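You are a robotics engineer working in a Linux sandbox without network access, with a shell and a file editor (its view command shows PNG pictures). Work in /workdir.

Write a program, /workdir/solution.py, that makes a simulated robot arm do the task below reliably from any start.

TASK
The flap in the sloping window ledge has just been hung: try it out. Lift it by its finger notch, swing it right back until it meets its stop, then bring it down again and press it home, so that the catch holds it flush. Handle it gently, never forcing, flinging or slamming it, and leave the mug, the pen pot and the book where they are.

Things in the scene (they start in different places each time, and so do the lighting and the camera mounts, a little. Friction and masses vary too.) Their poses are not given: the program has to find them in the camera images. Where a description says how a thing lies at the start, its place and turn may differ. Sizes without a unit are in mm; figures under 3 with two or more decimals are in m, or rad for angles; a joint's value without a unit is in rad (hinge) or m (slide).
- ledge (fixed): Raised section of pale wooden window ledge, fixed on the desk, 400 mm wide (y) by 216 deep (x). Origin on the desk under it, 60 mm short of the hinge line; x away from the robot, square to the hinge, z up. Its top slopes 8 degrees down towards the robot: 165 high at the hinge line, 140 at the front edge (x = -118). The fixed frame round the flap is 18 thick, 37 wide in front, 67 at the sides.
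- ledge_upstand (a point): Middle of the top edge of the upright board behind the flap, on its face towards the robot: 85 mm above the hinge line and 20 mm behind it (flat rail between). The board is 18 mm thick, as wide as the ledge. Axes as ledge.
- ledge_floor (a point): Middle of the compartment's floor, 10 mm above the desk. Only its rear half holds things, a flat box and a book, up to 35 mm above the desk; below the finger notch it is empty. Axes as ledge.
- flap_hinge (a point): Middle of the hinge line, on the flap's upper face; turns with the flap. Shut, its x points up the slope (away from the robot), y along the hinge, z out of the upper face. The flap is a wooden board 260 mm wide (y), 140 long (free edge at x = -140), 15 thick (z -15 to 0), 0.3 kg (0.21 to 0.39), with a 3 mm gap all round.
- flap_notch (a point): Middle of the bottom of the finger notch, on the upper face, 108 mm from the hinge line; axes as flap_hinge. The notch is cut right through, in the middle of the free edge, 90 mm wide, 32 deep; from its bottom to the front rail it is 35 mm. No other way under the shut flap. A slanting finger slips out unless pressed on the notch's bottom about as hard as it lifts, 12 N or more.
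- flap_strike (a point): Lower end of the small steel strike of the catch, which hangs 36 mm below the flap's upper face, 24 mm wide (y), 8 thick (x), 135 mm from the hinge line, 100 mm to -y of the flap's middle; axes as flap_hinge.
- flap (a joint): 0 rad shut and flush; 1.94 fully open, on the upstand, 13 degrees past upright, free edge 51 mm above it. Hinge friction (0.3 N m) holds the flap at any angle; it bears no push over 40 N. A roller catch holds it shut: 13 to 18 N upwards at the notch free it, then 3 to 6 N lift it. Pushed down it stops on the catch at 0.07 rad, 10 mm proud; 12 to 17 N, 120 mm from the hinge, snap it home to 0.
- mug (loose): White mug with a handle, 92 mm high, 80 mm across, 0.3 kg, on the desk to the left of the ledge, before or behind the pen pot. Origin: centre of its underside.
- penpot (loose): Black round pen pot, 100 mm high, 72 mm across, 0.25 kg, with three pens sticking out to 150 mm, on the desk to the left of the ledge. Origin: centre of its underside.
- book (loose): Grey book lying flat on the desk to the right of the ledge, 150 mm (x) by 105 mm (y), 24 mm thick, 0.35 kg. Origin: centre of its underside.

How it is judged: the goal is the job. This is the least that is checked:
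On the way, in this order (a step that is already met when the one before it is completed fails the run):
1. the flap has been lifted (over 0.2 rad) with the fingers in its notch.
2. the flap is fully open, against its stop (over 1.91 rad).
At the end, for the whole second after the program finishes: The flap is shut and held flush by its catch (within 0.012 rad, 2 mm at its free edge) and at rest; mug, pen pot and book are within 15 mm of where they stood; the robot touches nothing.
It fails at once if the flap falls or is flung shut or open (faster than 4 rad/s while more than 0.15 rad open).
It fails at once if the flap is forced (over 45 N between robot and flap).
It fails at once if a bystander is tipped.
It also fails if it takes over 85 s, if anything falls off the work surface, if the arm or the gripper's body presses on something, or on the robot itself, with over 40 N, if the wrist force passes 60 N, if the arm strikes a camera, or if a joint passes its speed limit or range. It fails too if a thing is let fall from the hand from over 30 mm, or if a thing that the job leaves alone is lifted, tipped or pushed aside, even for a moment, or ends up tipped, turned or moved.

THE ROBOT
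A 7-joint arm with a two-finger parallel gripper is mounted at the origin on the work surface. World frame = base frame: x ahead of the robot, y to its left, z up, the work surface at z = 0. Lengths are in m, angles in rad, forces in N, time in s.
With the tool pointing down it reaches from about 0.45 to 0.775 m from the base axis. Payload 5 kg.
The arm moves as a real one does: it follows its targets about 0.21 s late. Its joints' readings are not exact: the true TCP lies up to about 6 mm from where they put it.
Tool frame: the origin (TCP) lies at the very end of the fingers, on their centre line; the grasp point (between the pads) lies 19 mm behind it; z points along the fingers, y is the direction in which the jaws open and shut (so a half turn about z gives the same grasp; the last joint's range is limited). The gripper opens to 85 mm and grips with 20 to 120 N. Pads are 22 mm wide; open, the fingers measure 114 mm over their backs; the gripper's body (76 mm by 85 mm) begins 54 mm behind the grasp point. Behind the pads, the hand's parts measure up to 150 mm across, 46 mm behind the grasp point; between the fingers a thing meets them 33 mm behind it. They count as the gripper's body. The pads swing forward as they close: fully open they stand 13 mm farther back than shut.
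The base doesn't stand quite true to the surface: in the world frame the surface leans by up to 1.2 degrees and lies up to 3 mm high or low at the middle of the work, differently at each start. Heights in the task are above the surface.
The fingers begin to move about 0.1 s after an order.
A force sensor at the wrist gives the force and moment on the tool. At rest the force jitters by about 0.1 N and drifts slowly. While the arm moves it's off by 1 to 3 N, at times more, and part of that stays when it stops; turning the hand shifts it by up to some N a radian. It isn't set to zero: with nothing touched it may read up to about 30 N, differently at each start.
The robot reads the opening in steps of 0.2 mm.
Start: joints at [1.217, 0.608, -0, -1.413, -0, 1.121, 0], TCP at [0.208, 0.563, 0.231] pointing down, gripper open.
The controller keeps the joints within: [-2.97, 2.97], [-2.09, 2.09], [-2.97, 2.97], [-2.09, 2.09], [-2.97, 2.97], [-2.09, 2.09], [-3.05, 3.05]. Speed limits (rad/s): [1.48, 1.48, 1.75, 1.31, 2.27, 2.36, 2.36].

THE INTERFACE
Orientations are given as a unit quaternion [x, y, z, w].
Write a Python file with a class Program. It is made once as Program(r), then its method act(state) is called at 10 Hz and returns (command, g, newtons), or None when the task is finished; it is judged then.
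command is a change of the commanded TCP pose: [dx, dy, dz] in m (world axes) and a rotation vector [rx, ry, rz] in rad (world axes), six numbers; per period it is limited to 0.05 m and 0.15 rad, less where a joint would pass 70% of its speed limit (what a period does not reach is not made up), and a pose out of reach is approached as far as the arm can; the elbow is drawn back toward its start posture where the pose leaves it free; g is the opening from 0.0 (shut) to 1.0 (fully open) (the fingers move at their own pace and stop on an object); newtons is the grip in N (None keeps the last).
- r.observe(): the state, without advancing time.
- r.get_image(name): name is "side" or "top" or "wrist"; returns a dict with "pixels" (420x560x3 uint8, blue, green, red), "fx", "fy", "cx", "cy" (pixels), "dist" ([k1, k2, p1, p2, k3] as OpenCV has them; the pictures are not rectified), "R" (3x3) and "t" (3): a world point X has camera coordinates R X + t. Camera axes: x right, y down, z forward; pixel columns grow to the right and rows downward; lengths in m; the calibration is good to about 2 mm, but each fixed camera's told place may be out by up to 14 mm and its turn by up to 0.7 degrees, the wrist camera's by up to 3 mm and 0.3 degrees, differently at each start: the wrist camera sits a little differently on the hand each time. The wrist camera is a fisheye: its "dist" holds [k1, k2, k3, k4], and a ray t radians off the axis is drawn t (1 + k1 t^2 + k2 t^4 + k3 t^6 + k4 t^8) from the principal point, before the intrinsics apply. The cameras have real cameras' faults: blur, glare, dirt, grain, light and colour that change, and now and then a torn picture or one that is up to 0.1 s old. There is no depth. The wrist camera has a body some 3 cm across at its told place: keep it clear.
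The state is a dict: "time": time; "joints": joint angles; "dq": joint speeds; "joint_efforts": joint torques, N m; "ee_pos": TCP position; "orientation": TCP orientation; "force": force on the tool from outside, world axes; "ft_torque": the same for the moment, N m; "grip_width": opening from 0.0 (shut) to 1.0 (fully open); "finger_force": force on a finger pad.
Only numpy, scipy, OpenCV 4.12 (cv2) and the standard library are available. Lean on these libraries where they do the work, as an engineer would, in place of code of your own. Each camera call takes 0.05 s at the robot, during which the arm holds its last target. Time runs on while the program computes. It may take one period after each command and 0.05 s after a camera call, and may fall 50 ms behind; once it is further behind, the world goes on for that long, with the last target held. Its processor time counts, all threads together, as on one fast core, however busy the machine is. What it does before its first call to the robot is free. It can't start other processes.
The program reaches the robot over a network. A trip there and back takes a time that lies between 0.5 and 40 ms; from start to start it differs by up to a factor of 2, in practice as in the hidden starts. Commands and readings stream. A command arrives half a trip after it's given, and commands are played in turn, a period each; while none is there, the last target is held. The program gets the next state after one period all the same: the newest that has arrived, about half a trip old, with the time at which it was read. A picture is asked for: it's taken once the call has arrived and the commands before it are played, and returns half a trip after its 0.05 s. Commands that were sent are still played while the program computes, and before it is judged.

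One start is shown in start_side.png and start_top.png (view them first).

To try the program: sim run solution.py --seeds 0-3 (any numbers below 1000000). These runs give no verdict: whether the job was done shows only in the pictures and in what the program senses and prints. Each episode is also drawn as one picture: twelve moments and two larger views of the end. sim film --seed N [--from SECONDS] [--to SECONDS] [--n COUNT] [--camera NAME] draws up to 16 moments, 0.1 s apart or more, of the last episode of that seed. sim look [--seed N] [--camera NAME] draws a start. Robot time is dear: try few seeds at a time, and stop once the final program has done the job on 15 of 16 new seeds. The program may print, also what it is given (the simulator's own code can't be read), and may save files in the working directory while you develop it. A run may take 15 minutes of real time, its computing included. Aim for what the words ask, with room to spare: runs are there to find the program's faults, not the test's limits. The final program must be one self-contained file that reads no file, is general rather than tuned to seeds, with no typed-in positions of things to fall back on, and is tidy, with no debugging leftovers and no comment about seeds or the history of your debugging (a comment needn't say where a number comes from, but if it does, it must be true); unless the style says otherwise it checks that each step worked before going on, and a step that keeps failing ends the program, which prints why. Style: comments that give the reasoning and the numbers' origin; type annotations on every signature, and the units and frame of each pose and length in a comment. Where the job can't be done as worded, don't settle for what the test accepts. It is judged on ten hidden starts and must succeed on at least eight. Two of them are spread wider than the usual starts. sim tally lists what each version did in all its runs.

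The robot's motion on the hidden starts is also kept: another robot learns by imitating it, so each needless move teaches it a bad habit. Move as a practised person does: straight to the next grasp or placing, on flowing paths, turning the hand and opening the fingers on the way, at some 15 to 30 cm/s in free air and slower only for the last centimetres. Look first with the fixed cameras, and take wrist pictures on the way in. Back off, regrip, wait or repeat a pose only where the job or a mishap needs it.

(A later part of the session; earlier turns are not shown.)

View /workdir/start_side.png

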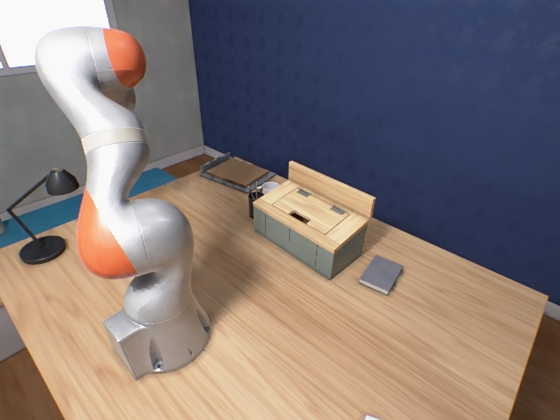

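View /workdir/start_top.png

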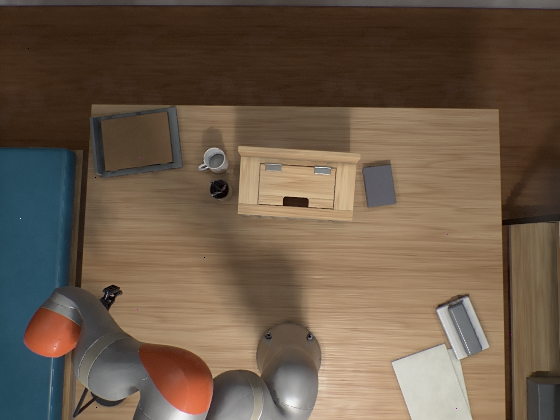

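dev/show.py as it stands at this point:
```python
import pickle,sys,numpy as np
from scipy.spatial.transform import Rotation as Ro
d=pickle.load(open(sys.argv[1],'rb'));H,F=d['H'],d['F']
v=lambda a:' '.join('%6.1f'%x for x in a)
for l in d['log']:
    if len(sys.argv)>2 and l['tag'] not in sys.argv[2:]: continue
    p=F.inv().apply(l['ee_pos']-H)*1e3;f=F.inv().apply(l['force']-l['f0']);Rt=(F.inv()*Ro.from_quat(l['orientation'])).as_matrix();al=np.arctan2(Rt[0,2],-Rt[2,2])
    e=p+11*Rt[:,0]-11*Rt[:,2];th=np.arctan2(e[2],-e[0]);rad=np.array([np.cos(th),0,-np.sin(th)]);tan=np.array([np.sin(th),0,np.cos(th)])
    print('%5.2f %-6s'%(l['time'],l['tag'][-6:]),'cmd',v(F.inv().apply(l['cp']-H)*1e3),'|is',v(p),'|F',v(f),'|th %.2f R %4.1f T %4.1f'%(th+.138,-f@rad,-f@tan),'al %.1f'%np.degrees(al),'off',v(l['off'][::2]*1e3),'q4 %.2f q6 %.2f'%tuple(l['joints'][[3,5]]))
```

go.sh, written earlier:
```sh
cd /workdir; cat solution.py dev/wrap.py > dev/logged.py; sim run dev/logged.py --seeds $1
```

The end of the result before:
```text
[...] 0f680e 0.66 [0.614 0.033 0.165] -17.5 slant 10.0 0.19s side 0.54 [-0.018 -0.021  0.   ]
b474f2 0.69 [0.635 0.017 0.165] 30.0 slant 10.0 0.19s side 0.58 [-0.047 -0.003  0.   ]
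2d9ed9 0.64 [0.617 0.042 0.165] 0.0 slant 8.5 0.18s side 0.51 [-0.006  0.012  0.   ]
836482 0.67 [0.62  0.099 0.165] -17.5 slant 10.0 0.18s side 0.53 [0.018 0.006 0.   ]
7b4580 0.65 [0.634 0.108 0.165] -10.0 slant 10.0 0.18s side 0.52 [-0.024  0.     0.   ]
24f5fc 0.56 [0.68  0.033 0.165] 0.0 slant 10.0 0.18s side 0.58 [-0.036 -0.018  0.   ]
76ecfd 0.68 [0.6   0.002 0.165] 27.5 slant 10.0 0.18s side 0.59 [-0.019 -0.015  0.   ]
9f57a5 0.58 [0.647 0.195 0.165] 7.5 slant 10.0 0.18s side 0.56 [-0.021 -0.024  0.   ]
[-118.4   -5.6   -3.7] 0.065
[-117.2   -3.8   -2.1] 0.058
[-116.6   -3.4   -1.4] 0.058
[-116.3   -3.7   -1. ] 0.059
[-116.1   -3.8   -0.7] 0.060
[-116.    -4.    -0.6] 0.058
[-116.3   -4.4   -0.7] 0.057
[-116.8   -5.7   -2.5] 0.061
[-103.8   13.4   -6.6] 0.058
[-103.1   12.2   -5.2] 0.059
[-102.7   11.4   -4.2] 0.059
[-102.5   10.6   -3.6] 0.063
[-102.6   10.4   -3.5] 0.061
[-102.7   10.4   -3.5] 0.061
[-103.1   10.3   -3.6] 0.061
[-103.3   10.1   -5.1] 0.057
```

```bash
cd /workdir; bash dev/go.sh 2-3; python3 dev/show.py data/r_791bdf.pkl | tail -n +22
```

```text
seed 2: ran (21.16 s)
  peaks (forces smoothed over 0.04 s; joint_speed as a share of its limit): {'wrist_N': 26.7, 'joint_speed': 0.39}
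  printed:
    791bdf
seed 3: ran (22.97 s)
  peaks (forces smoothed over 0.04 s; joint_speed as a share of its limit): {'wrist_N': 28.89, 'joint_speed': 0.44}
  printed:
    bc5f84
seed 2 drawn, picture: /workdir/pics/film_22_2.png
seed 3 drawn, picture: /workdir/pics/film_22_3.png
2 run
 2.16 proach cmd -139.1  158.3  170.7 |is -168.9  237.9  178.4 |F   -0.4   -0.7    0.3 |th 1.01 R  0.5 T  0.1 al -5.3 off    0.0    0.0 q4 -1.72 q6 1.13
 2.26 proach cmd -132.5  131.3  167.4 |is -157.4  212.5  176.0 |F   -0.6   -1.2    0.4 |th 1.04 R  0.7 T  0.2 al -5.1 off    0.0    0.0 q4 -1.75 q6 1.12
 2.36 proach cmd -127.0  104.3  162.6 |is -147.6  186.5  173.4 |F   -0.9   -0.7    0.2 |th 1.07 R  0.7 T  0.6 al -4.9 off    0.0    0.0 q4 -1.77 q6 1.11
 2.46 proach cmd -122.6   77.8  155.0 |is -139.3  160.0  170.5 |F   -1.3   -2.1   -0.1 |th 1.09 R  0.7 T  1.1 al -4.8 off    0.0    0.0 q4 -1.79 q6 1.10
 2.56 proach cmd -119.2   53.0  142.8 |is -132.5  133.2  166.7 |F   -0.6   -1.5    1.5 |th 1.11 R  1.6 T -0.3 al -4.6 off    0.0    0.0 q4 -1.82 q6 1.08
 2.66 proach cmd -117.0   33.3  126.3 |is -126.8  106.5  161.2 |F   -2.1   -1.5    0.3 |th 1.12 R  1.4 T  1.6 al -4.4 off    0.0    0.0 q4 -1.84 q6 1.07
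 2.76 proach cmd -117.3   19.2  109.4 |is -122.2   80.7  152.7 |F   -1.5   -0.6   -0.4 |th 1.11 R  0.5 T  1.4 al -4.2 off    0.0    0.0 q4 -1.87 q6 1.04
 2.92 proach cmd -119.5   10.4   92.2 |is -118.0   47.1  134.3 |F   -1.9   -1.3    0.5 |th 1.07 R  1.5 T  1.3 al -4.0 off    0.0    0.0 q4 -1.91 q6 0.99
 3.02 proach cmd -121.9    4.9   76.8 |is -117.2   33.8  122.8 |F   -0.7   -2.2    0.7 |th 1.04 R  1.0 T  0.1 al -3.9 off    0.0    0.0 q4 -1.93 q6 0.95
 3.12 proach cmd -123.8    2.0   64.1 |is -117.7   22.4  108.4 |F   -1.2   -2.2    0.3 |th 0.98 R  1.0 T  0.7 al -3.8 off    0.0    0.0 q4 -1.95 q6 0.91
 3.29 proach cmd -124.9    0.9   53.7 |is -120.5    9.8   86.1 |F   -1.0   -2.4   -0.4 |th 0.86 R  0.5 T  1.0 al -3.6 off    0.0    0.0 q4 -1.98 q6 0.85
 3.39 proach cmd -125.5    0.5   45.7 |is -121.8    5.9   75.6 |F   -1.3   -2.0    0.8 |th 0.80 R  1.5 T  0.2 al -3.4 off    0.0    0.0 q4 -2.00 q6 0.82
 3.49 proach cmd -125.7    0.4   39.6 |is -123.2    3.3   65.0 |F   -2.1   -2.0    0.3 |th 0.73 R  1.9 T  0.9 al -3.3 off    0.0    0.0 q4 -2.01 q6 0.79
 3.59 _notch cmd -125.7    0.3   31.7 |is -124.4    1.8   55.4 |F    0.0    0.0    0.0 |th 0.67 R  0.0 T  0.0 al -3.2 off   -5.0    0.0 q4 -2.02 q6 0.76
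 3.75 _notch cmd -125.7    0.1   23.8 |is -125.2    0.8   44.4 |F   -0.9    0.3    0.6 |th 0.59 R  1.1 T -0.2 al -3.0 off   -5.0    0.0 q4 -2.03 q6 0.73
 3.85 _notch cmd -125.6    0.1   15.9 |is -125.5    0.6   38.4 |F   -0.7    0.4    1.3 |th 0.54 R  1.1 T -0.9 al -3.0 off   -5.0    0.0 q4 -2.04 q6 0.71
 3.95 _notch cmd -125.5    0.0    8.0 |is -125.5    0.4   31.5 |F   -0.1    0.7    0.5 |th 0.49 R  0.3 T -0.4 al -2.9 off   -5.0    0.0 q4 -2.04 q6 0.69
 4.05 _notch cmd -125.5    0.0    0.0 |is -125.5    0.2   24.0 |F    0.7    0.0   -0.5 |th 0.43 R -0.8 T  0.3 al -2.9 off   -5.0    0.0 q4 -2.04 q6 0.68
 4.15 _notch cmd -125.4    0.0   -7.9 |is -125.4    0.1   16.3 |F   -1.0    0.2    0.3 |th 0.37 R  1.0 T -0.1 al -2.9 off   -5.0    0.0 q4 -2.04 q6 0.66
 4.25 _notch cmd -125.4    0.0  -15.8 |is -125.4    0.1    8.5 |F   -0.2    0.6    0.1 |th 0.30 R  0.2 T -0.1 al -3.0 off   -5.0    0.0 q4 -2.04 q6 0.64
 4.35 _notch cmd -125.4    0.0  -21.6 |is -125.3    0.0    0.6 |F   -0.6    0.4   -0.1 |th 0.23 R  0.6 T  0.2 al -3.0 off   -5.0    0.0 q4 -2.05 q6 0.62
 4.45 _notch cmd -125.4    0.0  -24.4 |is -125.3    0.0   -7.3 |F   -0.5    1.0   -0.0 |th 0.17 R  0.5 T  0.0 al -3.0 off   -5.0    0.0 q4 -2.05 q6 0.60
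 4.55 _notch cmd -125.3   -0.0  -25.4 |is -125.3    0.0  -14.3 |F   -0.5    0.5   -0.3 |th 0.10 R  0.5 T  0.3 al -3.0 off   -5.0    0.0 q4 -2.05 q6 0.58
 4.65 _notch cmd -125.3   -0.0  -25.4 |is -125.3    0.0  -19.5 |F   -0.0    0.0   -0.3 |th 0.06 R  0.0 T  0.3 al -3.0 off   -5.0    0.0 q4 -2.05 q6 0.57
 4.75 _notch cmd -125.3   -0.0  -25.4 |is -125.4   -0.0  -22.7 |F   -0.3    0.4   -0.4 |th 0.03 R  0.3 T  0.3 al -3.0 off   -5.0    0.0 q4 -2.05 q6 0.56
 4.85 _notch cmd -123.8    0.0  -25.4 |is -125.4   -0.0  -24.3 |F   -0.1    0.6   -0.5 |th 0.02 R  0.2 T  0.4 al -3.0 off   -3.5    0.0 q4 -2.05 q6 0.56
 4.95 _notch cmd -122.9   -0.0  -25.4 |is -125.3   -0.0  -24.9 |F   -0.5    0.5   -0.1 |th 0.01 R  0.5 T  0.1 al -3.0 off   -2.6    0.0 q4 -2.05 q6 0.56
 5.05 _notch cmd -122.2    0.0  -25.4 |is -124.7    0.0  -25.2 |F   -0.6    0.4    0.1 |th 0.01 R  0.6 T -0.1 al -3.0 off   -1.8    0.0 q4 -2.05 q6 0.56
 5.15 _notch cmd -121.4   -0.0  -25.4 |is -123.9    0.0  -25.3 |F   -0.4    0.1   -0.1 |th 0.01 R  0.4 T  0.1 al -3.0 off   -1.0    0.0 q4 -2.04 q6 0.56
 5.25 _notch cmd -120.5   -0.0  -25.4 |is -123.0    0.0  -25.3 |F   -0.3    0.4    0.2 |th 0.00 R  0.3 T -0.2 al -3.0 off   -0.2    0.0 q4 -2.04 q6 0.56
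 5.35 _notch cmd -119.7   -0.0  -25.4 |is -122.2    0.0  -25.4 |F   -0.5    0.4    0.1 |th 0.00 R  0.5 T -0.2 al -3.0 off    0.6    0.0 q4 -2.04 q6 0.56
 5.45 _notch cmd -118.9   -0.0  -25.4 |is -121.4    0.0  -25.4 |F   -0.4    0.2    0.1 |th 0.00 R  0.4 T -0.2 al -3.0 off    1.4    0.0 q4 -2.04 q6 0.56
 5.55 _notch cmd -118.1    0.0  -25.4 |is -120.6    0.0  -25.4 |F   -0.7    0.2    0.1 |th 0.00 R  0.7 T -0.2 al -3.0 off    2.3    0.0 q4 -2.03 q6 0.56
 5.65 _notch cmd -117.3   -0.0  -25.4 |is -119.7    0.0  -25.4 |F   -0.7    0.5   -0.1 |th 0.00 R  0.7 T -0.0 al -3.0 off    3.1    0.0 q4 -2.03 q6 0.57
 5.75 _notch cmd -116.4    0.0  -25.4 |is -118.9    0.0  -25.4 |F   -0.3    0.0    0.1 |th -0.00 R  0.3 T -0.2 al -3.0 off    3.9    0.0 q4 -2.03 q6 0.57
 5.85 _notch cmd -116.1   -0.0  -25.4 |is -118.5    0.0  -25.4 |F   -6.9    0.1    3.2 |th -0.00 R  6.4 T -4.1 al -3.1 off    4.3    0.0 q4 -2.03 q6 0.57
 5.95 _notch cmd -116.0    0.0  -25.4 |is -118.3    0.0  -25.5 |F  -14.0    0.6    8.1 |th -0.00 R 12.7 T -10.0 al -3.1 off    4.3    0.0 q4 -2.03 q6 0.57
 6.05 _notch cmd -116.0    0.0  -25.4 |is -118.2    0.0  -25.5 |F  -19.2    0.7   12.6 |th -0.00 R 17.2 T -15.2 al -3.2 off    4.4    0.0 q4 -2.02 q6 0.57
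 6.15 g_open cmd -115.6   -0.0  -24.5 |is -118.2    0.0  -25.6 |F  -21.8    1.0   14.6 |th -0.00 R 19.6 T -17.6 al -3.3 off    4.7    0.0 q4 -2.02 q6 0.57
 6.25 g_open cmd -115.6   -0.0  -23.5 |is -118.1    0.0  -25.5 |F  -23.1    0.8   14.5 |th -0.00 R 20.8 T -17.6 al -3.3 off    4.8    0.0 q4 -2.02 q6 0.57
 6.35 g_open cmd -115.7    0.0  -22.3 |is -118.1    0.0  -25.3 |F  -22.7    1.6    2.9 |th -0.00 R 22.1 T -6.0 al -3.3 off    4.6    0.0 q4 -2.02 q6 0.57
 6.45 g_open cmd -115.9    0.0  -20.9 |is -118.1    0.0  -24.8 |F  -20.3    2.0  -14.0 |th 0.00 R 22.0 T 11.1 al -3.3 off    4.3   -0.0 q4 -2.02 q6 0.58
 6.55 g_open cmd -115.9   -0.0  -19.3 |is -118.1   -0.0  -24.0 |F  -20.4    2.2  -12.4 |th 0.01 R 21.8 T  9.7 al -3.3 off    4.3   -0.0 q4 -2.02 q6 0.58
 6.65 g_open cmd -116.6   -0.0  -17.5 |is -118.2   -0.0  -22.8 |F  -20.6    2.0   -9.9 |th 0.02 R 21.6 T  7.5 al -3.3 off    3.8   -0.1 q4 -2.02 q6 0.58
 6.75 g_open cmd -117.1   -0.0  -15.4 |is -118.2    0.0  -21.4 |F  -19.9    2.6   -6.5 |th 0.03 R 20.5 T  4.5 al -3.3 off    3.3   -0.1 q4 -2.02 q6 0.58
 6.85 g_open cmd -117.3   -0.0  -12.9 |is -118.2    0.0  -19.7 |F  -17.7    2.3   -3.1 |th 0.05 R 17.9 T  1.5 al -3.2 off    3.1   -0.1 q4 -2.02 q6 0.58
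 6.95 g_open cmd -117.3    0.0  -10.1 |is -118.2    0.0  -17.8 |F  -14.4    2.4   -1.6 |th 0.07 R 14.5 T  0.6 al -3.0 off    3.0   -0.1 q4 -2.03 q6 0.58
 7.05 g_open cmd -117.3    0.0   -6.8 |is -118.4    0.1  -15.7 |F  -11.9    2.3   -5.2 |th 0.09 R 12.2 T  4.6 al -2.6 off    2.9   -0.1 q4 -2.03 q6 0.58
 7.15 g_open cmd -117.1    0.0   -3.0 |is -118.4    0.0  -13.2 |F   -9.9    2.4   -4.6 |th 0.11 R 10.0 T  4.4 al -2.2 off    2.8   -0.1 q4 -2.04 q6 0.57
 7.25 g_open cmd -116.8    0.0    1.3 |is -118.3    0.1  -10.3 |F   -9.5    2.1   -4.8 |th 0.14 R  9.5 T  4.8 al -1.8 off    2.7   -0.1 q4 -2.05 q6 0.57
 7.35 g_open cmd -116.2    0.0    6.2 |is -118.1    0.1   -6.9 |F   -8.7    2.2   -4.8 |th 0.17 R  8.5 T  5.1 al -1.5 off    2.6   -0.1 q4 -2.05 q6 0.57
 7.45 g_open cmd -115.1    0.0   11.8 |is -117.9    0.1   -3.1 |F   -7.4    1.8   -4.7 |th 0.21 R  7.0 T  5.2 al -1.3 off    2.6   -0.1 q4 -2.05 q6 0.57
 7.55 g_open cmd -113.5    0.0   18.0 |is -117.5    0.1    1.2 |F   -6.8    1.8   -4.3 |th 0.25 R  6.3 T  5.0 al -1.1 off    2.6   -0.1 q4 -2.05 q6 0.58
 7.65 g_open cmd -111.3    0.0   24.8 |is -116.7    0.0    6.1 |F   -7.0    1.6   -4.2 |th 0.30 R  6.3 T  5.2 al -0.9 off    2.5   -0.1 q4 -2.05 q6 0.59
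 7.75 g_open cmd -108.2    0.0   32.2 |is -115.6    0.1   11.7 |F   -7.2    2.2   -4.6 |th 0.35 R  6.1 T  6.0 al -0.6 off    2.5   -0.1 q4 -2.05 q6 0.60
 7.85 g_open cmd -104.2   -0.0   40.0 |is -114.0    0.1   17.8 |F   -7.9    1.7   -3.6 |th 0.41 R  6.6 T  5.6 al -0.2 off    2.4   -0.1 q4 -2.05 q6 0.60
 7.95 g_open cmd  -99.0    0.0   48.3 |is -111.7    0.1   24.5 |F   -8.4    2.1   -2.8 |th 0.48 R  7.0 T  5.4 al 0.4 off    2.3   -0.1 q4 -2.05 q6 0.61
 8.05 g_open cmd  -92.3    0.0   56.9 |is -108.6    0.1   31.8 |F   -8.7    3.4   -1.8 |th 0.55 R  7.3 T  5.1 al 1.2 off    2.3   -0.0 q4 -2.05 q6 0.61
 8.15 g_open cmd  -83.8    0.0   65.6 |is -104.5    0.1   39.5 |F   -9.2    2.8   -0.7 |th 0.63 R  7.7 T  5.0 al 2.2 off    2.2    0.0 q4 -2.05 q6 0.61
 8.25 g_open cmd  -73.7    0.0   73.9 |is  -99.2    0.1   47.7 |F  -11.3    4.2    0.8 |th 0.73 R  9.9 T  5.6 al 3.4 off    2.0    0.1 q4 -2.05 q6 0.61
 8.35 g_open cmd  -63.0    0.0   81.4 |is  -92.5    0.1   56.0 |F  -13.8    4.8    4.3 |th 0.83 R 13.4 T  5.5 al 5.0 off    1.6    0.4 q4 -2.05 q6 0.60
 8.45 g_open cmd  -51.3    0.0   87.4 |is  -84.3    0.2   64.4 |F  -15.5    4.5    8.0 |th 0.94 R 16.5 T  5.5 al 6.8 off    1.6    0.4 q4 -2.05 q6 0.59
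 8.55 g_open cmd  -39.3    0.0   91.9 |is  -74.5    0.2   72.5 |F  -14.0    4.4    8.4 |th 1.05 R 15.2 T  6.0 al 8.3 off    1.6    0.4 q4 -2.04 q6 0.58
 8.65 g_open cmd  -27.9    0.0   94.9 |is  -63.6    0.2   79.8 |F  -10.3    2.4    6.8 |th 1.18 R 11.1 T  5.4 al 9.3 off    1.6    0.4 q4 -2.02 q6 0.59
 8.75 g_open cmd  -16.2   -0.0   96.4 |is  -52.1    0.3   85.8 |F   -7.1    3.3    3.7 |th 1.30 R  6.2 T  5.0 al 9.7 off    1.6    0.4 q4 -1.99 q6 0.60
 8.85 g_open cmd   -7.7    0.0   96.6 |is  -40.4    0.3   90.3 |F   -5.6    4.3    1.3 |th 1.41 R  2.8 T  5.0 al 9.8 off    1.6    0.4 q4 -1.96 q6 0.62
 8.95 g_open cmd   -1.9    0.0   96.4 |is  -28.9    0.3   93.4 |F   -4.9    4.1   -1.5 |th 1.52 R -0.6 T  5.1 al 9.9 off    1.6    0.4 q4 -1.92 q6 0.64
 9.05 g_open cmd    2.1    0.0   96.0 |is  -18.5    0.3   95.1 |F   -3.7    2.7   -1.8 |th 1.62 R -1.5 T  3.8 al 9.9 off    1.6    0.4 q4 -1.89 q6 0.65
 9.15 g_open cmd    4.4   -0.0   95.7 |is  -10.3    0.2   95.8 |F   -3.1    1.6   -2.6 |th 1.70 R -2.6 T  3.1 al 9.9 off    1.6    0.4 q4 -1.87 q6 0.66
 9.25 g_open cmd    5.8   -0.0   95.5 |is   -4.1    0.1   96.0 |F   -3.5    2.4   -2.3 |th 1.75 R -2.4 T  3.3 al 9.9 off    1.6    0.4 q4 -1.85 q6 0.67
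 9.35 g_open cmd    6.7   -0.0   95.4 |is    0.2    0.1   95.8 |F   -3.2    2.2   -1.6 |th 1.79 R -1.9 T  3.1 al 9.9 off    1.6    0.4 q4 -1.84 q6 0.68
 9.45 g_open cmd    7.5   -0.0   95.2 |is    3.0    0.1   95.5 |F   -3.7    1.6   -1.7 |th 1.82 R -2.1 T  3.5 al 9.9 off    1.6    0.4 q4 -1.83 q6 0.68
 9.55 g_open cmd    8.2    0.0   95.1 |is    4.8    0.1   95.3 |F   -3.8    1.4   -1.7 |th 1.84 R -2.2 T  3.5 al 9.9 off    1.6    0.4 q4 -1.83 q6 0.68
 9.65 g_open cmd    9.0   -0.0   94.9 |is    6.0    0.1   95.2 |F   -3.6    1.3   -1.4 |th 1.85 R -1.8 T  3.4 al 9.9 off    1.6    0.4 q4 -1.82 q6 0.68
 9.75 g_open cmd    9.8   -0.0   94.8 |is    6.9    0.1   95.0 |F   -3.6    1.5   -1.2 |th 1.86 R -1.8 T  3.4 al 9.9 off    1.6    0.4 q4 -1.82 q6 0.68
 9.85 g_open cmd   10.6   -0.0   94.6 |is    7.8    0.1   94.9 |F   -3.9    1.6   -1.4 |th 1.86 R -2.0 T  3.6 al 9.9 off    1.6    0.4 q4 -1.82 q6 0.68
 9.95 g_open cmd   11.3    0.0   94.5 |is    8.6    0.1   94.8 |F   -4.0    1.7   -1.6 |th 1.87 R -2.2 T  3.7 al 9.9 off    1.6    0.4 q4 -1.81 q6 0.68
10.05 g_open cmd   12.1    0.0   94.3 |is    9.4    0.1   94.6 |F   -3.7    1.6   -1.0 |th 1.88 R -1.6 T  3.4 al 9.9 off    1.6    0.4 q4 -1.81 q6 0.68
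10.15 g_open cmd   12.9   -0.0   94.1 |is   10.2    0.1   94.5 |F   -3.7    1.6   -1.6 |th 1.89 R -2.2 T  3.4 al 9.9 off    1.6    0.4 q4 -1.81 q6 0.68
10.25 g_open cmd   13.6   -0.0   94.0 |is   11.0    0.1   94.3 |F   -3.6    1.4   -1.4 |th 1.89 R -2.1 T  3.3 al 10.0 off    1.6    0.4 q4 -1.81 q6 0.68
10.35 g_open cmd   14.4   -0.0   93.8 |is   11.8    0.1   94.2 |F   -3.8    1.7   -1.3 |th 1.90 R -2.0 T  3.5 al 10.0 off    1.6    0.4 q4 -1.81 q6 0.69
10.45 g_open cmd   15.1    0.0   93.6 |is   12.5    0.1   94.0 |F   -3.7    1.9   -1.2 |th 1.91 R -1.9 T  3.4 al 10.0 off    1.6    0.4 q4 -1.80 q6 0.69
10.55 g_open cmd   15.9    0.0   93.4 |is   13.3    0.1   93.8 |F   -3.7    2.0   -1.2 |th 1.91 R -1.9 T  3.4 al 10.0 off    1.6    0.4 q4 -1.80 q6 0.69
10.65 g_open cmd   16.7    0.0   93.2 |is   14.0    0.1   93.7 |F   -3.5    2.0   -1.1 |th 1.92 R -1.8 T  3.2 al 10.0 off    1.6    0.4 q4 -1.80 q6 0.69
10.75 p_over cmd   11.8    0.1   94.5 |is   14.6    0.1   93.4 |F   -9.5    2.6    3.6 |th 1.93 R  1.5 T 10.1 al 9.9 off    1.6    0.4 q4 -1.80 q6 0.69
10.85 p_over cmd    6.5    0.2  103.0 |is   14.8    0.2   93.2 |F  -15.1    2.1   10.8 |th 1.93 R  7.2 T 17.1 al 9.9 off    1.6    0.4 q4 -1.80 q6 0.69
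10.95 p_over cmd    8.3    0.1  119.8 |is   14.0    0.1   93.9 |F    0.4   -0.1   -0.8 |th 1.92 R -0.7 T -0.6 al 9.9 off    1.6    0.4 q4 -1.80 q6 0.69
11.05 p_over cmd   12.7    2.0  136.9 |is   11.0    0.1   97.8 |F   -1.1    0.6   -0.9 |th 1.89 R -1.1 T  0.9 al 9.9 off    1.6    0.4 q4 -1.80 q6 0.70
11.15 p_over cmd   20.3    9.1  151.2 |is    9.3    0.2  107.1 |F   -1.7    0.6   -1.3 |th 1.86 R -1.5 T  1.5 al 9.6 off    1.6    0.4 q4 -1.80 q6 0.72
11.25 p_over cmd   30.2   21.2  159.5 |is   10.7    1.1  120.6 |F   -2.0   -0.5   -0.3 |th 1.86 R -0.6 T  1.9 al 9.2 off    1.6    0.4 q4 -1.78 q6 0.76
11.35 p_over cmd   40.6   35.2  163.2 |is   15.2    4.5  135.1 |F   -1.9   -1.1   -0.1 |th 1.87 R -0.4 T  1.8 al 8.8 off    1.6    0.4 q4 -1.74 q6 0.81
11.45 p_over cmd   51.1   49.6  163.5 |is   22.3   11.8  147.3 |F   -0.8   -0.4    1.3 |th 1.90 R  1.1 T  1.0 al 8.4 off    1.6    0.4 q4 -1.70 q6 0.86
11.55 p_over cmd   61.5   63.6  159.9 |is   31.2   22.4  155.7 |F   -0.6   -0.1    1.3 |th 1.95 R  1.1 T  0.9 al 7.9 off    1.6    0.4 q4 -1.65 q6 0.90
11.65 p_over cmd   71.1   75.3  150.8 |is   41.0   35.2  160.2 |F   -0.5   -0.3    0.5 |th 1.99 R  0.4 T  0.6 al 7.5 off    1.6    0.4 q4 -1.60 q6 0.94
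11.75 p_over cmd   76.6   81.7  137.9 |is   51.1   48.6  160.8 |F    0.0    1.1    1.4 |th 2.05 R  1.3 T  0.5 al 7.0 off    1.6    0.4 q4 -1.55 q6 0.96
11.85 p_over cmd   77.1   84.3  125.8 |is   61.0   61.5  157.0 |F    0.8    0.3    1.5 |th 2.10 R  1.7 T -0.2 al 6.6 off    1.6    0.4 q4 -1.50 q6 0.98
11.95 p_over cmd   72.7   85.0  117.6 |is   69.0   71.8  148.7 |F    0.8    1.2    1.8 |th 2.16 R  2.0 T  0.1 al 6.1 off    1.6    0.4 q4 -1.47 q6 0.99
12.05 p_over cmd   66.9   85.0  114.6 |is   73.5   78.5  138.1 |F    0.7    0.9   -0.1 |th 2.22 R  0.2 T -0.7 al 5.7 off    1.6    0.4 q4 -1.45 q6 0.99
12.15 g_down cmd   56.3   85.0  116.9 |is   73.9   82.2  128.1 |F    0.0    0.0    0.0 |th 2.25 R  0.0 T  0.0 al 5.4 off    1.6    0.4 q4 -1.45 q6 0.98
12.25 g_down cmd   48.3   85.0  119.3 |is   70.9   83.9  120.9 |F    0.6   -0.9   -0.5 |th 2.26 R -0.1 T -0.8 al 5.1 off    1.6    0.4 q4 -1.46 q6 0.97
12.35 g_down cmd   38.3   85.0  121.6 |is   64.6   84.5  118.1 |F   -0.2   -1.0    0.4 |th 2.23 R  0.3 T  0.4 al 5.0 off    1.6    0.4 q4 -1.48 q6 0.96
12.45 g_down cmd   26.2   85.0  123.3 |is   57.4   84.8  118.6 |F    4.0   -1.7    5.7 |th 2.19 R  6.9 T -1.0 al 5.0 off    1.6    0.4 q4 -1.50 q6 0.95
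12.55 g_down cmd   11.4   85.0  124.0 |is   48.5   85.0  120.1 |F    3.5   -2.2    4.5 |th 2.13 R  5.5 T -1.3 al 5.0 off    1.6    0.4 q4 -1.53 q6 0.94
12.65 g_down cmd   -4.6   85.0  122.9 |is   38.2   85.0  121.7 |F    2.9   -2.0    4.9 |th 2.05 R  5.6 T -1.0 al 5.0 off    1.6    0.4 q4 -1.56 q6 0.93
12.75 g_down cmd  -19.1   85.0  120.2 |is   25.9   85.1  123.1 |F    2.8   -1.3    4.2 |th 1.97 R  4.8 T -1.6 al 5.0 off    1.6    0.4 q4 -1.60 q6 0.92
12.85 g_down cmd  -33.2   85.0  115.7 |is   11.7   85.2  123.3 |F    1.1   -0.7    4.2 |th 1.87 R  4.4 T -0.4 al 5.0 off    1.6    0.4 q4 -1.64 q6 0.90
12.95 g_down cmd  -46.6   85.0  109.6 |is   -3.0   85.2  122.2 |F    1.7   -2.3    3.6 |th 1.76 R  3.7 T -1.5 al 4.9 off    1.6    0.4 q4 -1.69 q6 0.88
13.05 g_down cmd  -59.2   85.0  102.0 |is  -17.4   85.2  119.4 |F    0.9   -1.2    3.7 |th 1.65 R  3.6 T -1.1 al 4.9 off    1.6    0.4 q4 -1.74 q6 0.86
13.15 g_down cmd  -70.8   85.0   92.8 |is  -31.4   85.2  115.0 |F    0.9   -1.7    3.8 |th 1.54 R  3.6 T -1.5 al 4.9 off    1.6    0.4 q4 -1.78 q6 0.83
13.25 g_down cmd  -81.2   85.0   82.4 |is  -44.7   85.2  108.9 |F   -0.5   -0.6    3.9 |th 1.43 R  3.9 T -0.6 al 4.9 off    1.6    0.4 q4 -1.82 q6 0.81
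13.35 g_down cmd  -90.3   85.0   70.8 |is  -57.3   85.2  101.3 |F   -0.6   -1.4    2.2 |th 1.31 R  2.3 T -0.3 al 4.9 off    1.6    0.4 q4 -1.86 q6 0.78
13.45 g_down cmd  -97.9   85.0   58.1 |is  -68.8   85.1   92.3 |F   -1.4   -1.6    3.2 |th 1.19 R  3.5 T -0.3 al 4.9 off    1.6    0.4 q4 -1.90 q6 0.74
13.55 g_down cmd -103.4   85.0   46.3 |is  -79.2   85.2   82.0 |F   -1.6   -1.2    2.7 |th 1.07 R  3.1 T -0.3 al 4.9 off    1.6    0.4 q4 -1.94 q6 0.71
13.65 g_down cmd -106.7   85.0   36.7 |is  -88.3   85.1   70.5 |F   -1.0   -1.8    3.2 |th 0.95 R  2.9 T -1.5 al 4.9 off    1.6    0.4 q4 -1.97 q6 0.67
13.75 g_down cmd -108.8   85.0   28.9 |is  -95.8   85.1   58.7 |F   -1.4   -2.0    1.4 |th 0.83 R  2.0 T -0.2 al 4.9 off    1.6    0.4 q4 -2.00 q6 0.64
13.85 g_down cmd -110.1   85.0   22.7 |is -101.3   85.0   47.8 |F   -0.4   -2.6    1.1 |th 0.72 R  0.9 T -0.7 al 4.9 off    1.6    0.4 q4 -2.02 q6 0.60
13.95 g_down cmd -110.8   85.0   18.4 |is -105.0   85.0   38.4 |F   -0.3   -1.5    1.3 |th 0.63 R  0.9 T -1.0 al 4.9 off    1.6    0.4 q4 -2.03 q6 0.58
14.05 g_down cmd -111.1   85.0   15.8 |is -107.6   85.0   30.6 |F    0.2   -1.2    1.3 |th 0.55 R  0.3 T -1.2 al 4.9 off    1.6    0.4 q4 -2.04 q6 0.55
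14.15 g_down cmd -111.2   85.0   15.7 |is -109.2   85.1   24.5 |F    0.6   -1.0    1.3 |th 0.49 R -0.1 T -1.4 al 4.9 off    1.6    0.4 q4 -2.05 q6 0.54
14.25 s_home cmd -111.2   85.0   15.2 |is -110.2   85.0   20.0 |F   -0.0   -1.0    0.9 |th 0.45 R  0.3 T -0.9 al 4.9 off    1.6    0.4 q4 -2.05 q6 0.52
14.35 s_home cmd -111.3   85.0   14.7 |is -110.7   85.0   17.5 |F   -0.3   -1.2    1.2 |th 0.42 R  0.6 T -1.1 al 4.9 off    1.6    0.4 q4 -2.05 q6 0.52
14.45 s_home cmd -111.3   85.0   14.2 |is -110.9   85.0   16.2 |F   -0.0   -1.0    1.4 |th 0.41 R  0.4 T -1.3 al 4.9 off    1.6    0.4 q4 -2.05 q6 0.51
14.55 s_home cmd -111.4   85.0   13.7 |is -111.1   85.0   15.4 |F   -0.3   -1.2    1.1 |th 0.40 R  0.6 T -1.0 al 4.9 off    1.6    0.4 q4 -2.05 q6 0.51
14.65 s_home cmd -111.4   85.0   13.2 |is -111.1   85.0   14.8 |F    0.1   -1.1    1.7 |th 0.40 R  0.3 T -1.6 al 4.9 off    1.6    0.4 q4 -2.05 q6 0.51
14.75 s_home cmd -111.5   85.0   12.7 |is -111.2   85.0   14.3 |F    0.3   -1.2    1.5 |th 0.39 R  0.1 T -1.5 al 4.9 off    1.6    0.4 q4 -2.05 q6 0.51
14.85 s_home cmd -111.5   85.0   12.2 |is -111.2   85.0   13.8 |F   -0.2   -1.2    1.3 |th 0.39 R  0.5 T -1.2 al 4.9 off    1.6    0.4 q4 -2.05 q6 0.51
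14.95 s_home cmd -111.6   85.0   11.7 |is -111.3   85.0   13.3 |F   -0.2   -1.2    1.4 |th 0.38 R  0.6 T -1.3 al 4.9 off    1.6    0.4 q4 -2.05 q6 0.50
15.05 s_home cmd -111.6   85.0   11.3 |is -111.4   85.0   12.8 |F   -0.2   -1.0    1.5 |th 0.38 R  0.5 T -1.4 al 4.9 off    1.6    0.4 q4 -2.05 q6 0.50
15.15 s_home cmd -111.6   85.0   10.8 |is -111.4   85.0   12.3 |F   -0.5   -1.0    1.8 |th 0.37 R  0.9 T -1.6 al 4.9 off    1.6    0.4 q4 -2.06 q6 0.50
15.25 s_home cmd -111.7   85.0   10.3 |is -111.5   85.0   11.8 |F   -0.5   -1.1    1.4 |th 0.37 R  0.8 T -1.2 al 4.9 off    1.6    0.4 q4 -2.06 q6 0.50
15.35 s_home cmd -111.7   85.0    9.8 |is -111.5   85.0   11.3 |F   -0.7   -1.1    1.5 |th 0.36 R  1.0 T -1.3 al 4.9 off    1.6    0.4 q4 -2.06 q6 0.50
15.45 s_home cmd -111.8   85.0    9.3 |is -111.5   85.0   10.8 |F   -0.1   -1.2    1.9 |th 0.36 R  0.6 T -1.8 al 4.9 off    1.6    0.4 q4 -2.06 q6 0.50
15.55 s_home cmd -111.8   85.0    8.8 |is -111.6   85.0   10.3 |F   -0.3   -1.0    1.8 |th 0.35 R  0.7 T -1.7 al 4.9 off    1.6    0.4 q4 -2.06 q6 0.50
15.65 s_home cmd -111.8   85.0    8.3 |is -111.6   85.0    9.9 |F   -0.4   -1.0    1.6 |th 0.35 R  0.7 T -1.5 al 4.9 off    1.6    0.4 q4 -2.06 q6 0.50
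15.75 s_home cmd -111.8   85.0    7.8 |is -111.6   85.0    9.4 |F   -0.7   -1.4    3.9 |th 0.34 R  1.4 T -3.7 al 4.9 off    1.6    0.4 q4 -2.06 q6 0.49
15.85 s_home cmd -111.9   85.0    7.3 |is -111.6   85.0    9.0 |F   -2.0   -1.9   11.3 |th 0.34 R  4.3 T -10.7 al 4.9 off    1.6    0.4 q4 -2.06 q6 0.49
15.95 s_home cmd -111.9   85.0    6.8 |is -111.6   85.0    8.5 |F   -1.9   -2.0   11.0 |th 0.34 R  4.0 T -10.4 al 4.9 off    1.6    0.4 q4 -2.06 q6 0.49
16.05 s_home cmd -111.9   85.0    6.6 |is -111.7   85.0    8.0 |F   -2.1   -2.1   10.8 |th 0.33 R  4.2 T -10.2 al 4.9 off    1.6    0.4 q4 -2.06 q6 0.49
16.15 s_home cmd -111.9   85.0    6.4 |is -111.7   85.0    7.5 |F   -2.0   -2.1   10.1 |th 0.33 R  3.9 T -9.6 al 4.9 off    1.6    0.4 q4 -2.06 q6 0.49
16.25 s_home cmd -111.9   85.0    6.1 |is -111.7   85.0    7.1 |F   -1.8   -2.1    9.7 |th 0.32 R  3.5 T -9.2 al 4.9 off    1.6    0.4 q4 -2.06 q6 0.49
16.35 s_home cmd -111.9   85.0    5.9 |is -111.7   85.0    6.8 |F   -1.4   -2.0    9.4 |th 0.32 R  3.1 T -9.0 al 4.9 off    1.6    0.4 q4 -2.06 q6 0.49
16.45 s_home cmd -112.0   85.0    5.6 |is -111.7   85.0    6.5 |F   -1.6   -2.1    8.6 |th 0.32 R  3.1 T -8.2 al 4.9 off    1.6    0.4 q4 -2.06 q6 0.49
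16.55 s_home cmd -112.0   85.0    5.4 |is -111.8   85.0    6.3 |F   -1.2   -2.1    8.3 |th 0.31 R  2.6 T -7.9 al 4.9 off    1.6    0.4 q4 -2.06 q6 0.49
16.65 s_home cmd -112.0   85.0    5.1 |is -111.8   85.0    6.0 |F   -1.5   -2.1    8.0 |th 0.31 R  2.8 T -7.6 al 4.9 off    1.6    0.4 q4 -2.06 q6 0.49
16.75 s_home cmd -112.0   85.0    4.9 |is -111.8   85.0    5.8 |F   -1.4   -2.1    7.5 |th 0.31 R  2.6 T -7.2 al 4.9 off    1.6    0.4 q4 -2.06 q6 0.49
16.85 s_home cmd -112.0   85.0    4.6 |is -111.8   85.0    5.5 |F   -1.2   -2.2    7.0 |th 0.31 R  2.3 T -6.7 al 4.9 off    1.6    0.4 q4 -2.06 q6 0.48
16.95 s_home cmd -112.0   85.0    4.4 |is -111.8   85.0    5.2 |F   -1.2   -2.2    6.4 |th 0.30 R  2.2 T -6.2 al 4.9 off    1.6    0.4 q4 -2.06 q6 0.48
17.05 s_home cmd -112.0   85.0    4.1 |is -111.8   85.0    5.0 |F   -1.2   -2.2    6.0 |th 0.30 R  2.1 T -5.8 al 4.9 off    1.6    0.4 q4 -2.06 q6 0.48
17.15 s_home cmd -112.0   85.0    3.9 |is -111.9   85.0    4.7 |F   -1.3   -1.9    5.6 |th 0.30 R  2.2 T -5.3 al 4.9 off    1.6    0.4 q4 -2.06 q6 0.48
17.25 s_home cmd -112.0   85.0    3.6 |is -111.9   85.0    4.5 |F   -1.0   -2.0    4.9 |th 0.30 R  1.8 T -4.7 al 4.9 off    1.6    0.4 q4 -2.06 q6 0.48
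17.35 s_home cmd -112.0   85.0    3.4 |is -111.9   85.0    4.2 |F   -1.0   -1.8    4.7 |th 0.30 R  1.7 T -4.5 al 4.9 off    1.6    0.4 q4 -2.06 q6 0.48
17.45 s_home cmd -112.0   85.0    3.2 |is -111.9   85.0    4.0 |F   -0.9   -2.0    4.0 |th 0.29 R  1.5 T -3.8 al 4.9 off    1.6    0.4 q4 -2.06 q6 0.48
17.55 s_home cmd -112.0   85.0    2.9 |is -111.9   85.0    3.7 |F   -1.0   -1.9    3.6 |th 0.29 R  1.5 T -3.4 al 4.9 off    1.6    0.4 q4 -2.06 q6 0.48
17.65 s_home cmd -112.0   85.0    2.7 |is -111.9   85.0    3.5 |F   -0.5   -2.1    3.1 |th 0.29 R  1.0 T -3.0 al 4.9 off    1.6    0.4 q4 -2.06 q6 0.48
17.75 s_home cmd -112.0   85.0    2.4 |is -111.9   85.0    3.2 |F   -0.9   -1.9    2.4 |th 0.29 R  1.2 T -2.2 al 4.9 off    1.6    0.4 q4 -2.06 q6 0.48
17.85 s_home cmd -112.0   85.0    2.2 |is -111.9   85.0    3.0 |F   -0.6   -1.9    2.4 |th 0.28 R  0.9 T -2.3 al 4.9 off    1.6    0.4 q4 -2.06 q6 0.48
17.95 s_home cmd -112.0   85.0    1.9 |is -111.9   85.0    2.7 |F   -0.8   -2.0    1.8 |th 0.28 R  1.0 T -1.7 al 4.9 off    1.6    0.4 q4 -2.06 q6 0.48
18.05 s_home cmd -112.0   85.0    1.7 |is -111.9   85.0    2.5 |F   -0.4   -1.6    1.5 |th 0.28 R  0.6 T -1.4 al 4.9 off    1.6    0.4 q4 -2.06 q6 0.48
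18.15 s_home cmd -112.0   85.0    1.4 |is -112.0   85.0    2.2 |F   -0.9   -1.3    0.8 |th 0.28 R  1.0 T -0.7 al 4.9 off    1.6    0.4 q4 -2.06 q6 0.48
18.25 s_home cmd -112.0   85.0    1.2 |is -112.0   85.0    1.9 |F   -0.8   -0.9    1.2 |th 0.27 R  1.0 T -1.1 al 4.9 off    1.6    0.4 q4 -2.06 q6 0.48
18.35 s_home cmd -112.0   85.0    0.9 |is -112.0   85.0    1.7 |F   -0.7   -1.1    0.8 |th 0.27 R  0.8 T -0.7 al 4.9 off    1.6    0.4 q4 -2.06 q6 0.48
18.45 s_home cmd -112.0   85.0    0.7 |is -112.0   85.0    1.4 |F   -0.9   -0.9    1.0 |th 0.27 R  1.0 T -0.9 al 4.9 off    1.6    0.4 q4 -2.06 q6 0.47
18.55 s_home cmd -112.0   85.0    0.4 |is -112.0   85.0    1.2 |F   -1.2   -0.8    0.7 |th 0.27 R  1.3 T -0.6 al 4.9 off    1.6    0.4 q4 -2.06 q6 0.47
18.65 s_home cmd -112.0   85.0    0.2 |is -112.0   85.0    1.0 |F   -1.0   -0.8    1.0 |th 0.26 R  1.1 T -0.9 al 4.9 off    1.6    0.4 q4 -2.06 q6 0.47
18.75 s_home cmd -112.0   85.0   -0.0 |is -112.0   85.0    0.7 |F   -1.5   -1.3    4.6 |th 0.26 R  2.0 T -4.4 al 4.9 off    1.6    0.4 q4 -2.06 q6 0.47
18.85 s_home cmd -112.0   85.0   -0.3 |is -112.0   85.0    0.5 |F   -2.8   -1.4   10.4 |th 0.26 R  4.0 T -10.0 al 4.9 off    1.6    0.4 q4 -2.06 q6 0.47
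18.95 s_home cmd -112.0   85.0   -0.5 |is -111.9   85.1    0.4 |F   -4.3   -1.5   16.6 |th 0.26 R  6.3 T -16.0 al 4.9 off    1.6    0.4 q4 -2.06 q6 0.47
19.05 s_home cmd -111.9   85.1    3.2 |is -111.9   85.1    0.2 |F   -5.9   -2.1   23.1 |th 0.26 R  8.6 T -22.2 al 4.9 off    1.6    0.4 q4 -2.06 q6 0.47
19.15 e_flap cmd -111.8   85.1   12.8 |is -111.9   85.1    0.2 |F   -6.5   -2.4   24.9 |th 0.26 R  9.4 T -24.0 al 4.9 off    1.6    0.4 q4 -2.06 q6 0.47
19.25 e_flap cmd -111.9   85.1   26.1 |is -112.0   85.0    1.4 |F   -1.1   -1.2    0.1 |th 0.27 R  1.1 T  0.0 al 4.9 off    1.6    0.4 q4 -2.06 q6 0.48
19.35 e_flap cmd -111.9   85.0   36.5 |is -112.0   85.1    6.2 |F   -1.0   -1.4   -0.2 |th 0.31 R  1.0 T  0.4 al 4.9 off    1.6    0.4 q4 -2.06 q6 0.49
19.45 e_flap cmd -112.0   85.0   43.9 |is -111.8   85.1   15.0 |F   -1.1   -0.7    0.1 |th 0.40 R  1.1 T  0.2 al 4.9 off    1.6    0.4 q4 -2.06 q6 0.51
19.55 e_flap cmd -112.0   85.0   48.4 |is -111.7   85.1   25.2 |F   -0.9   -1.0    0.8 |th 0.49 R  1.1 T -0.4 al 4.9 off    1.6    0.4 q4 -2.05 q6 0.53
19.65 e_flap cmd -112.0   85.0   50.0 |is -111.7   85.1   34.5 |F   -0.5   -1.2    0.9 |th 0.57 R  0.8 T -0.6 al 4.9 off    1.6    0.4 q4 -2.05 q6 0.56
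19.75 e_flap cmd -112.0   85.0   50.9 |is -111.8   85.1   41.6 |F   -1.0   -1.1    1.4 |th 0.62 R  1.6 T -0.8 al 4.9 off    1.6    0.4 q4 -2.05 q6 0.58
19.85 end    cmd -112.0   85.0   50.9 |is -111.9   85.1   46.1 |F   -1.1   -1.6    1.0 |th 0.66 R  1.5 T -0.3 al 4.9 off    1.6    0.4 q4 -2.04 q6 0.59
```

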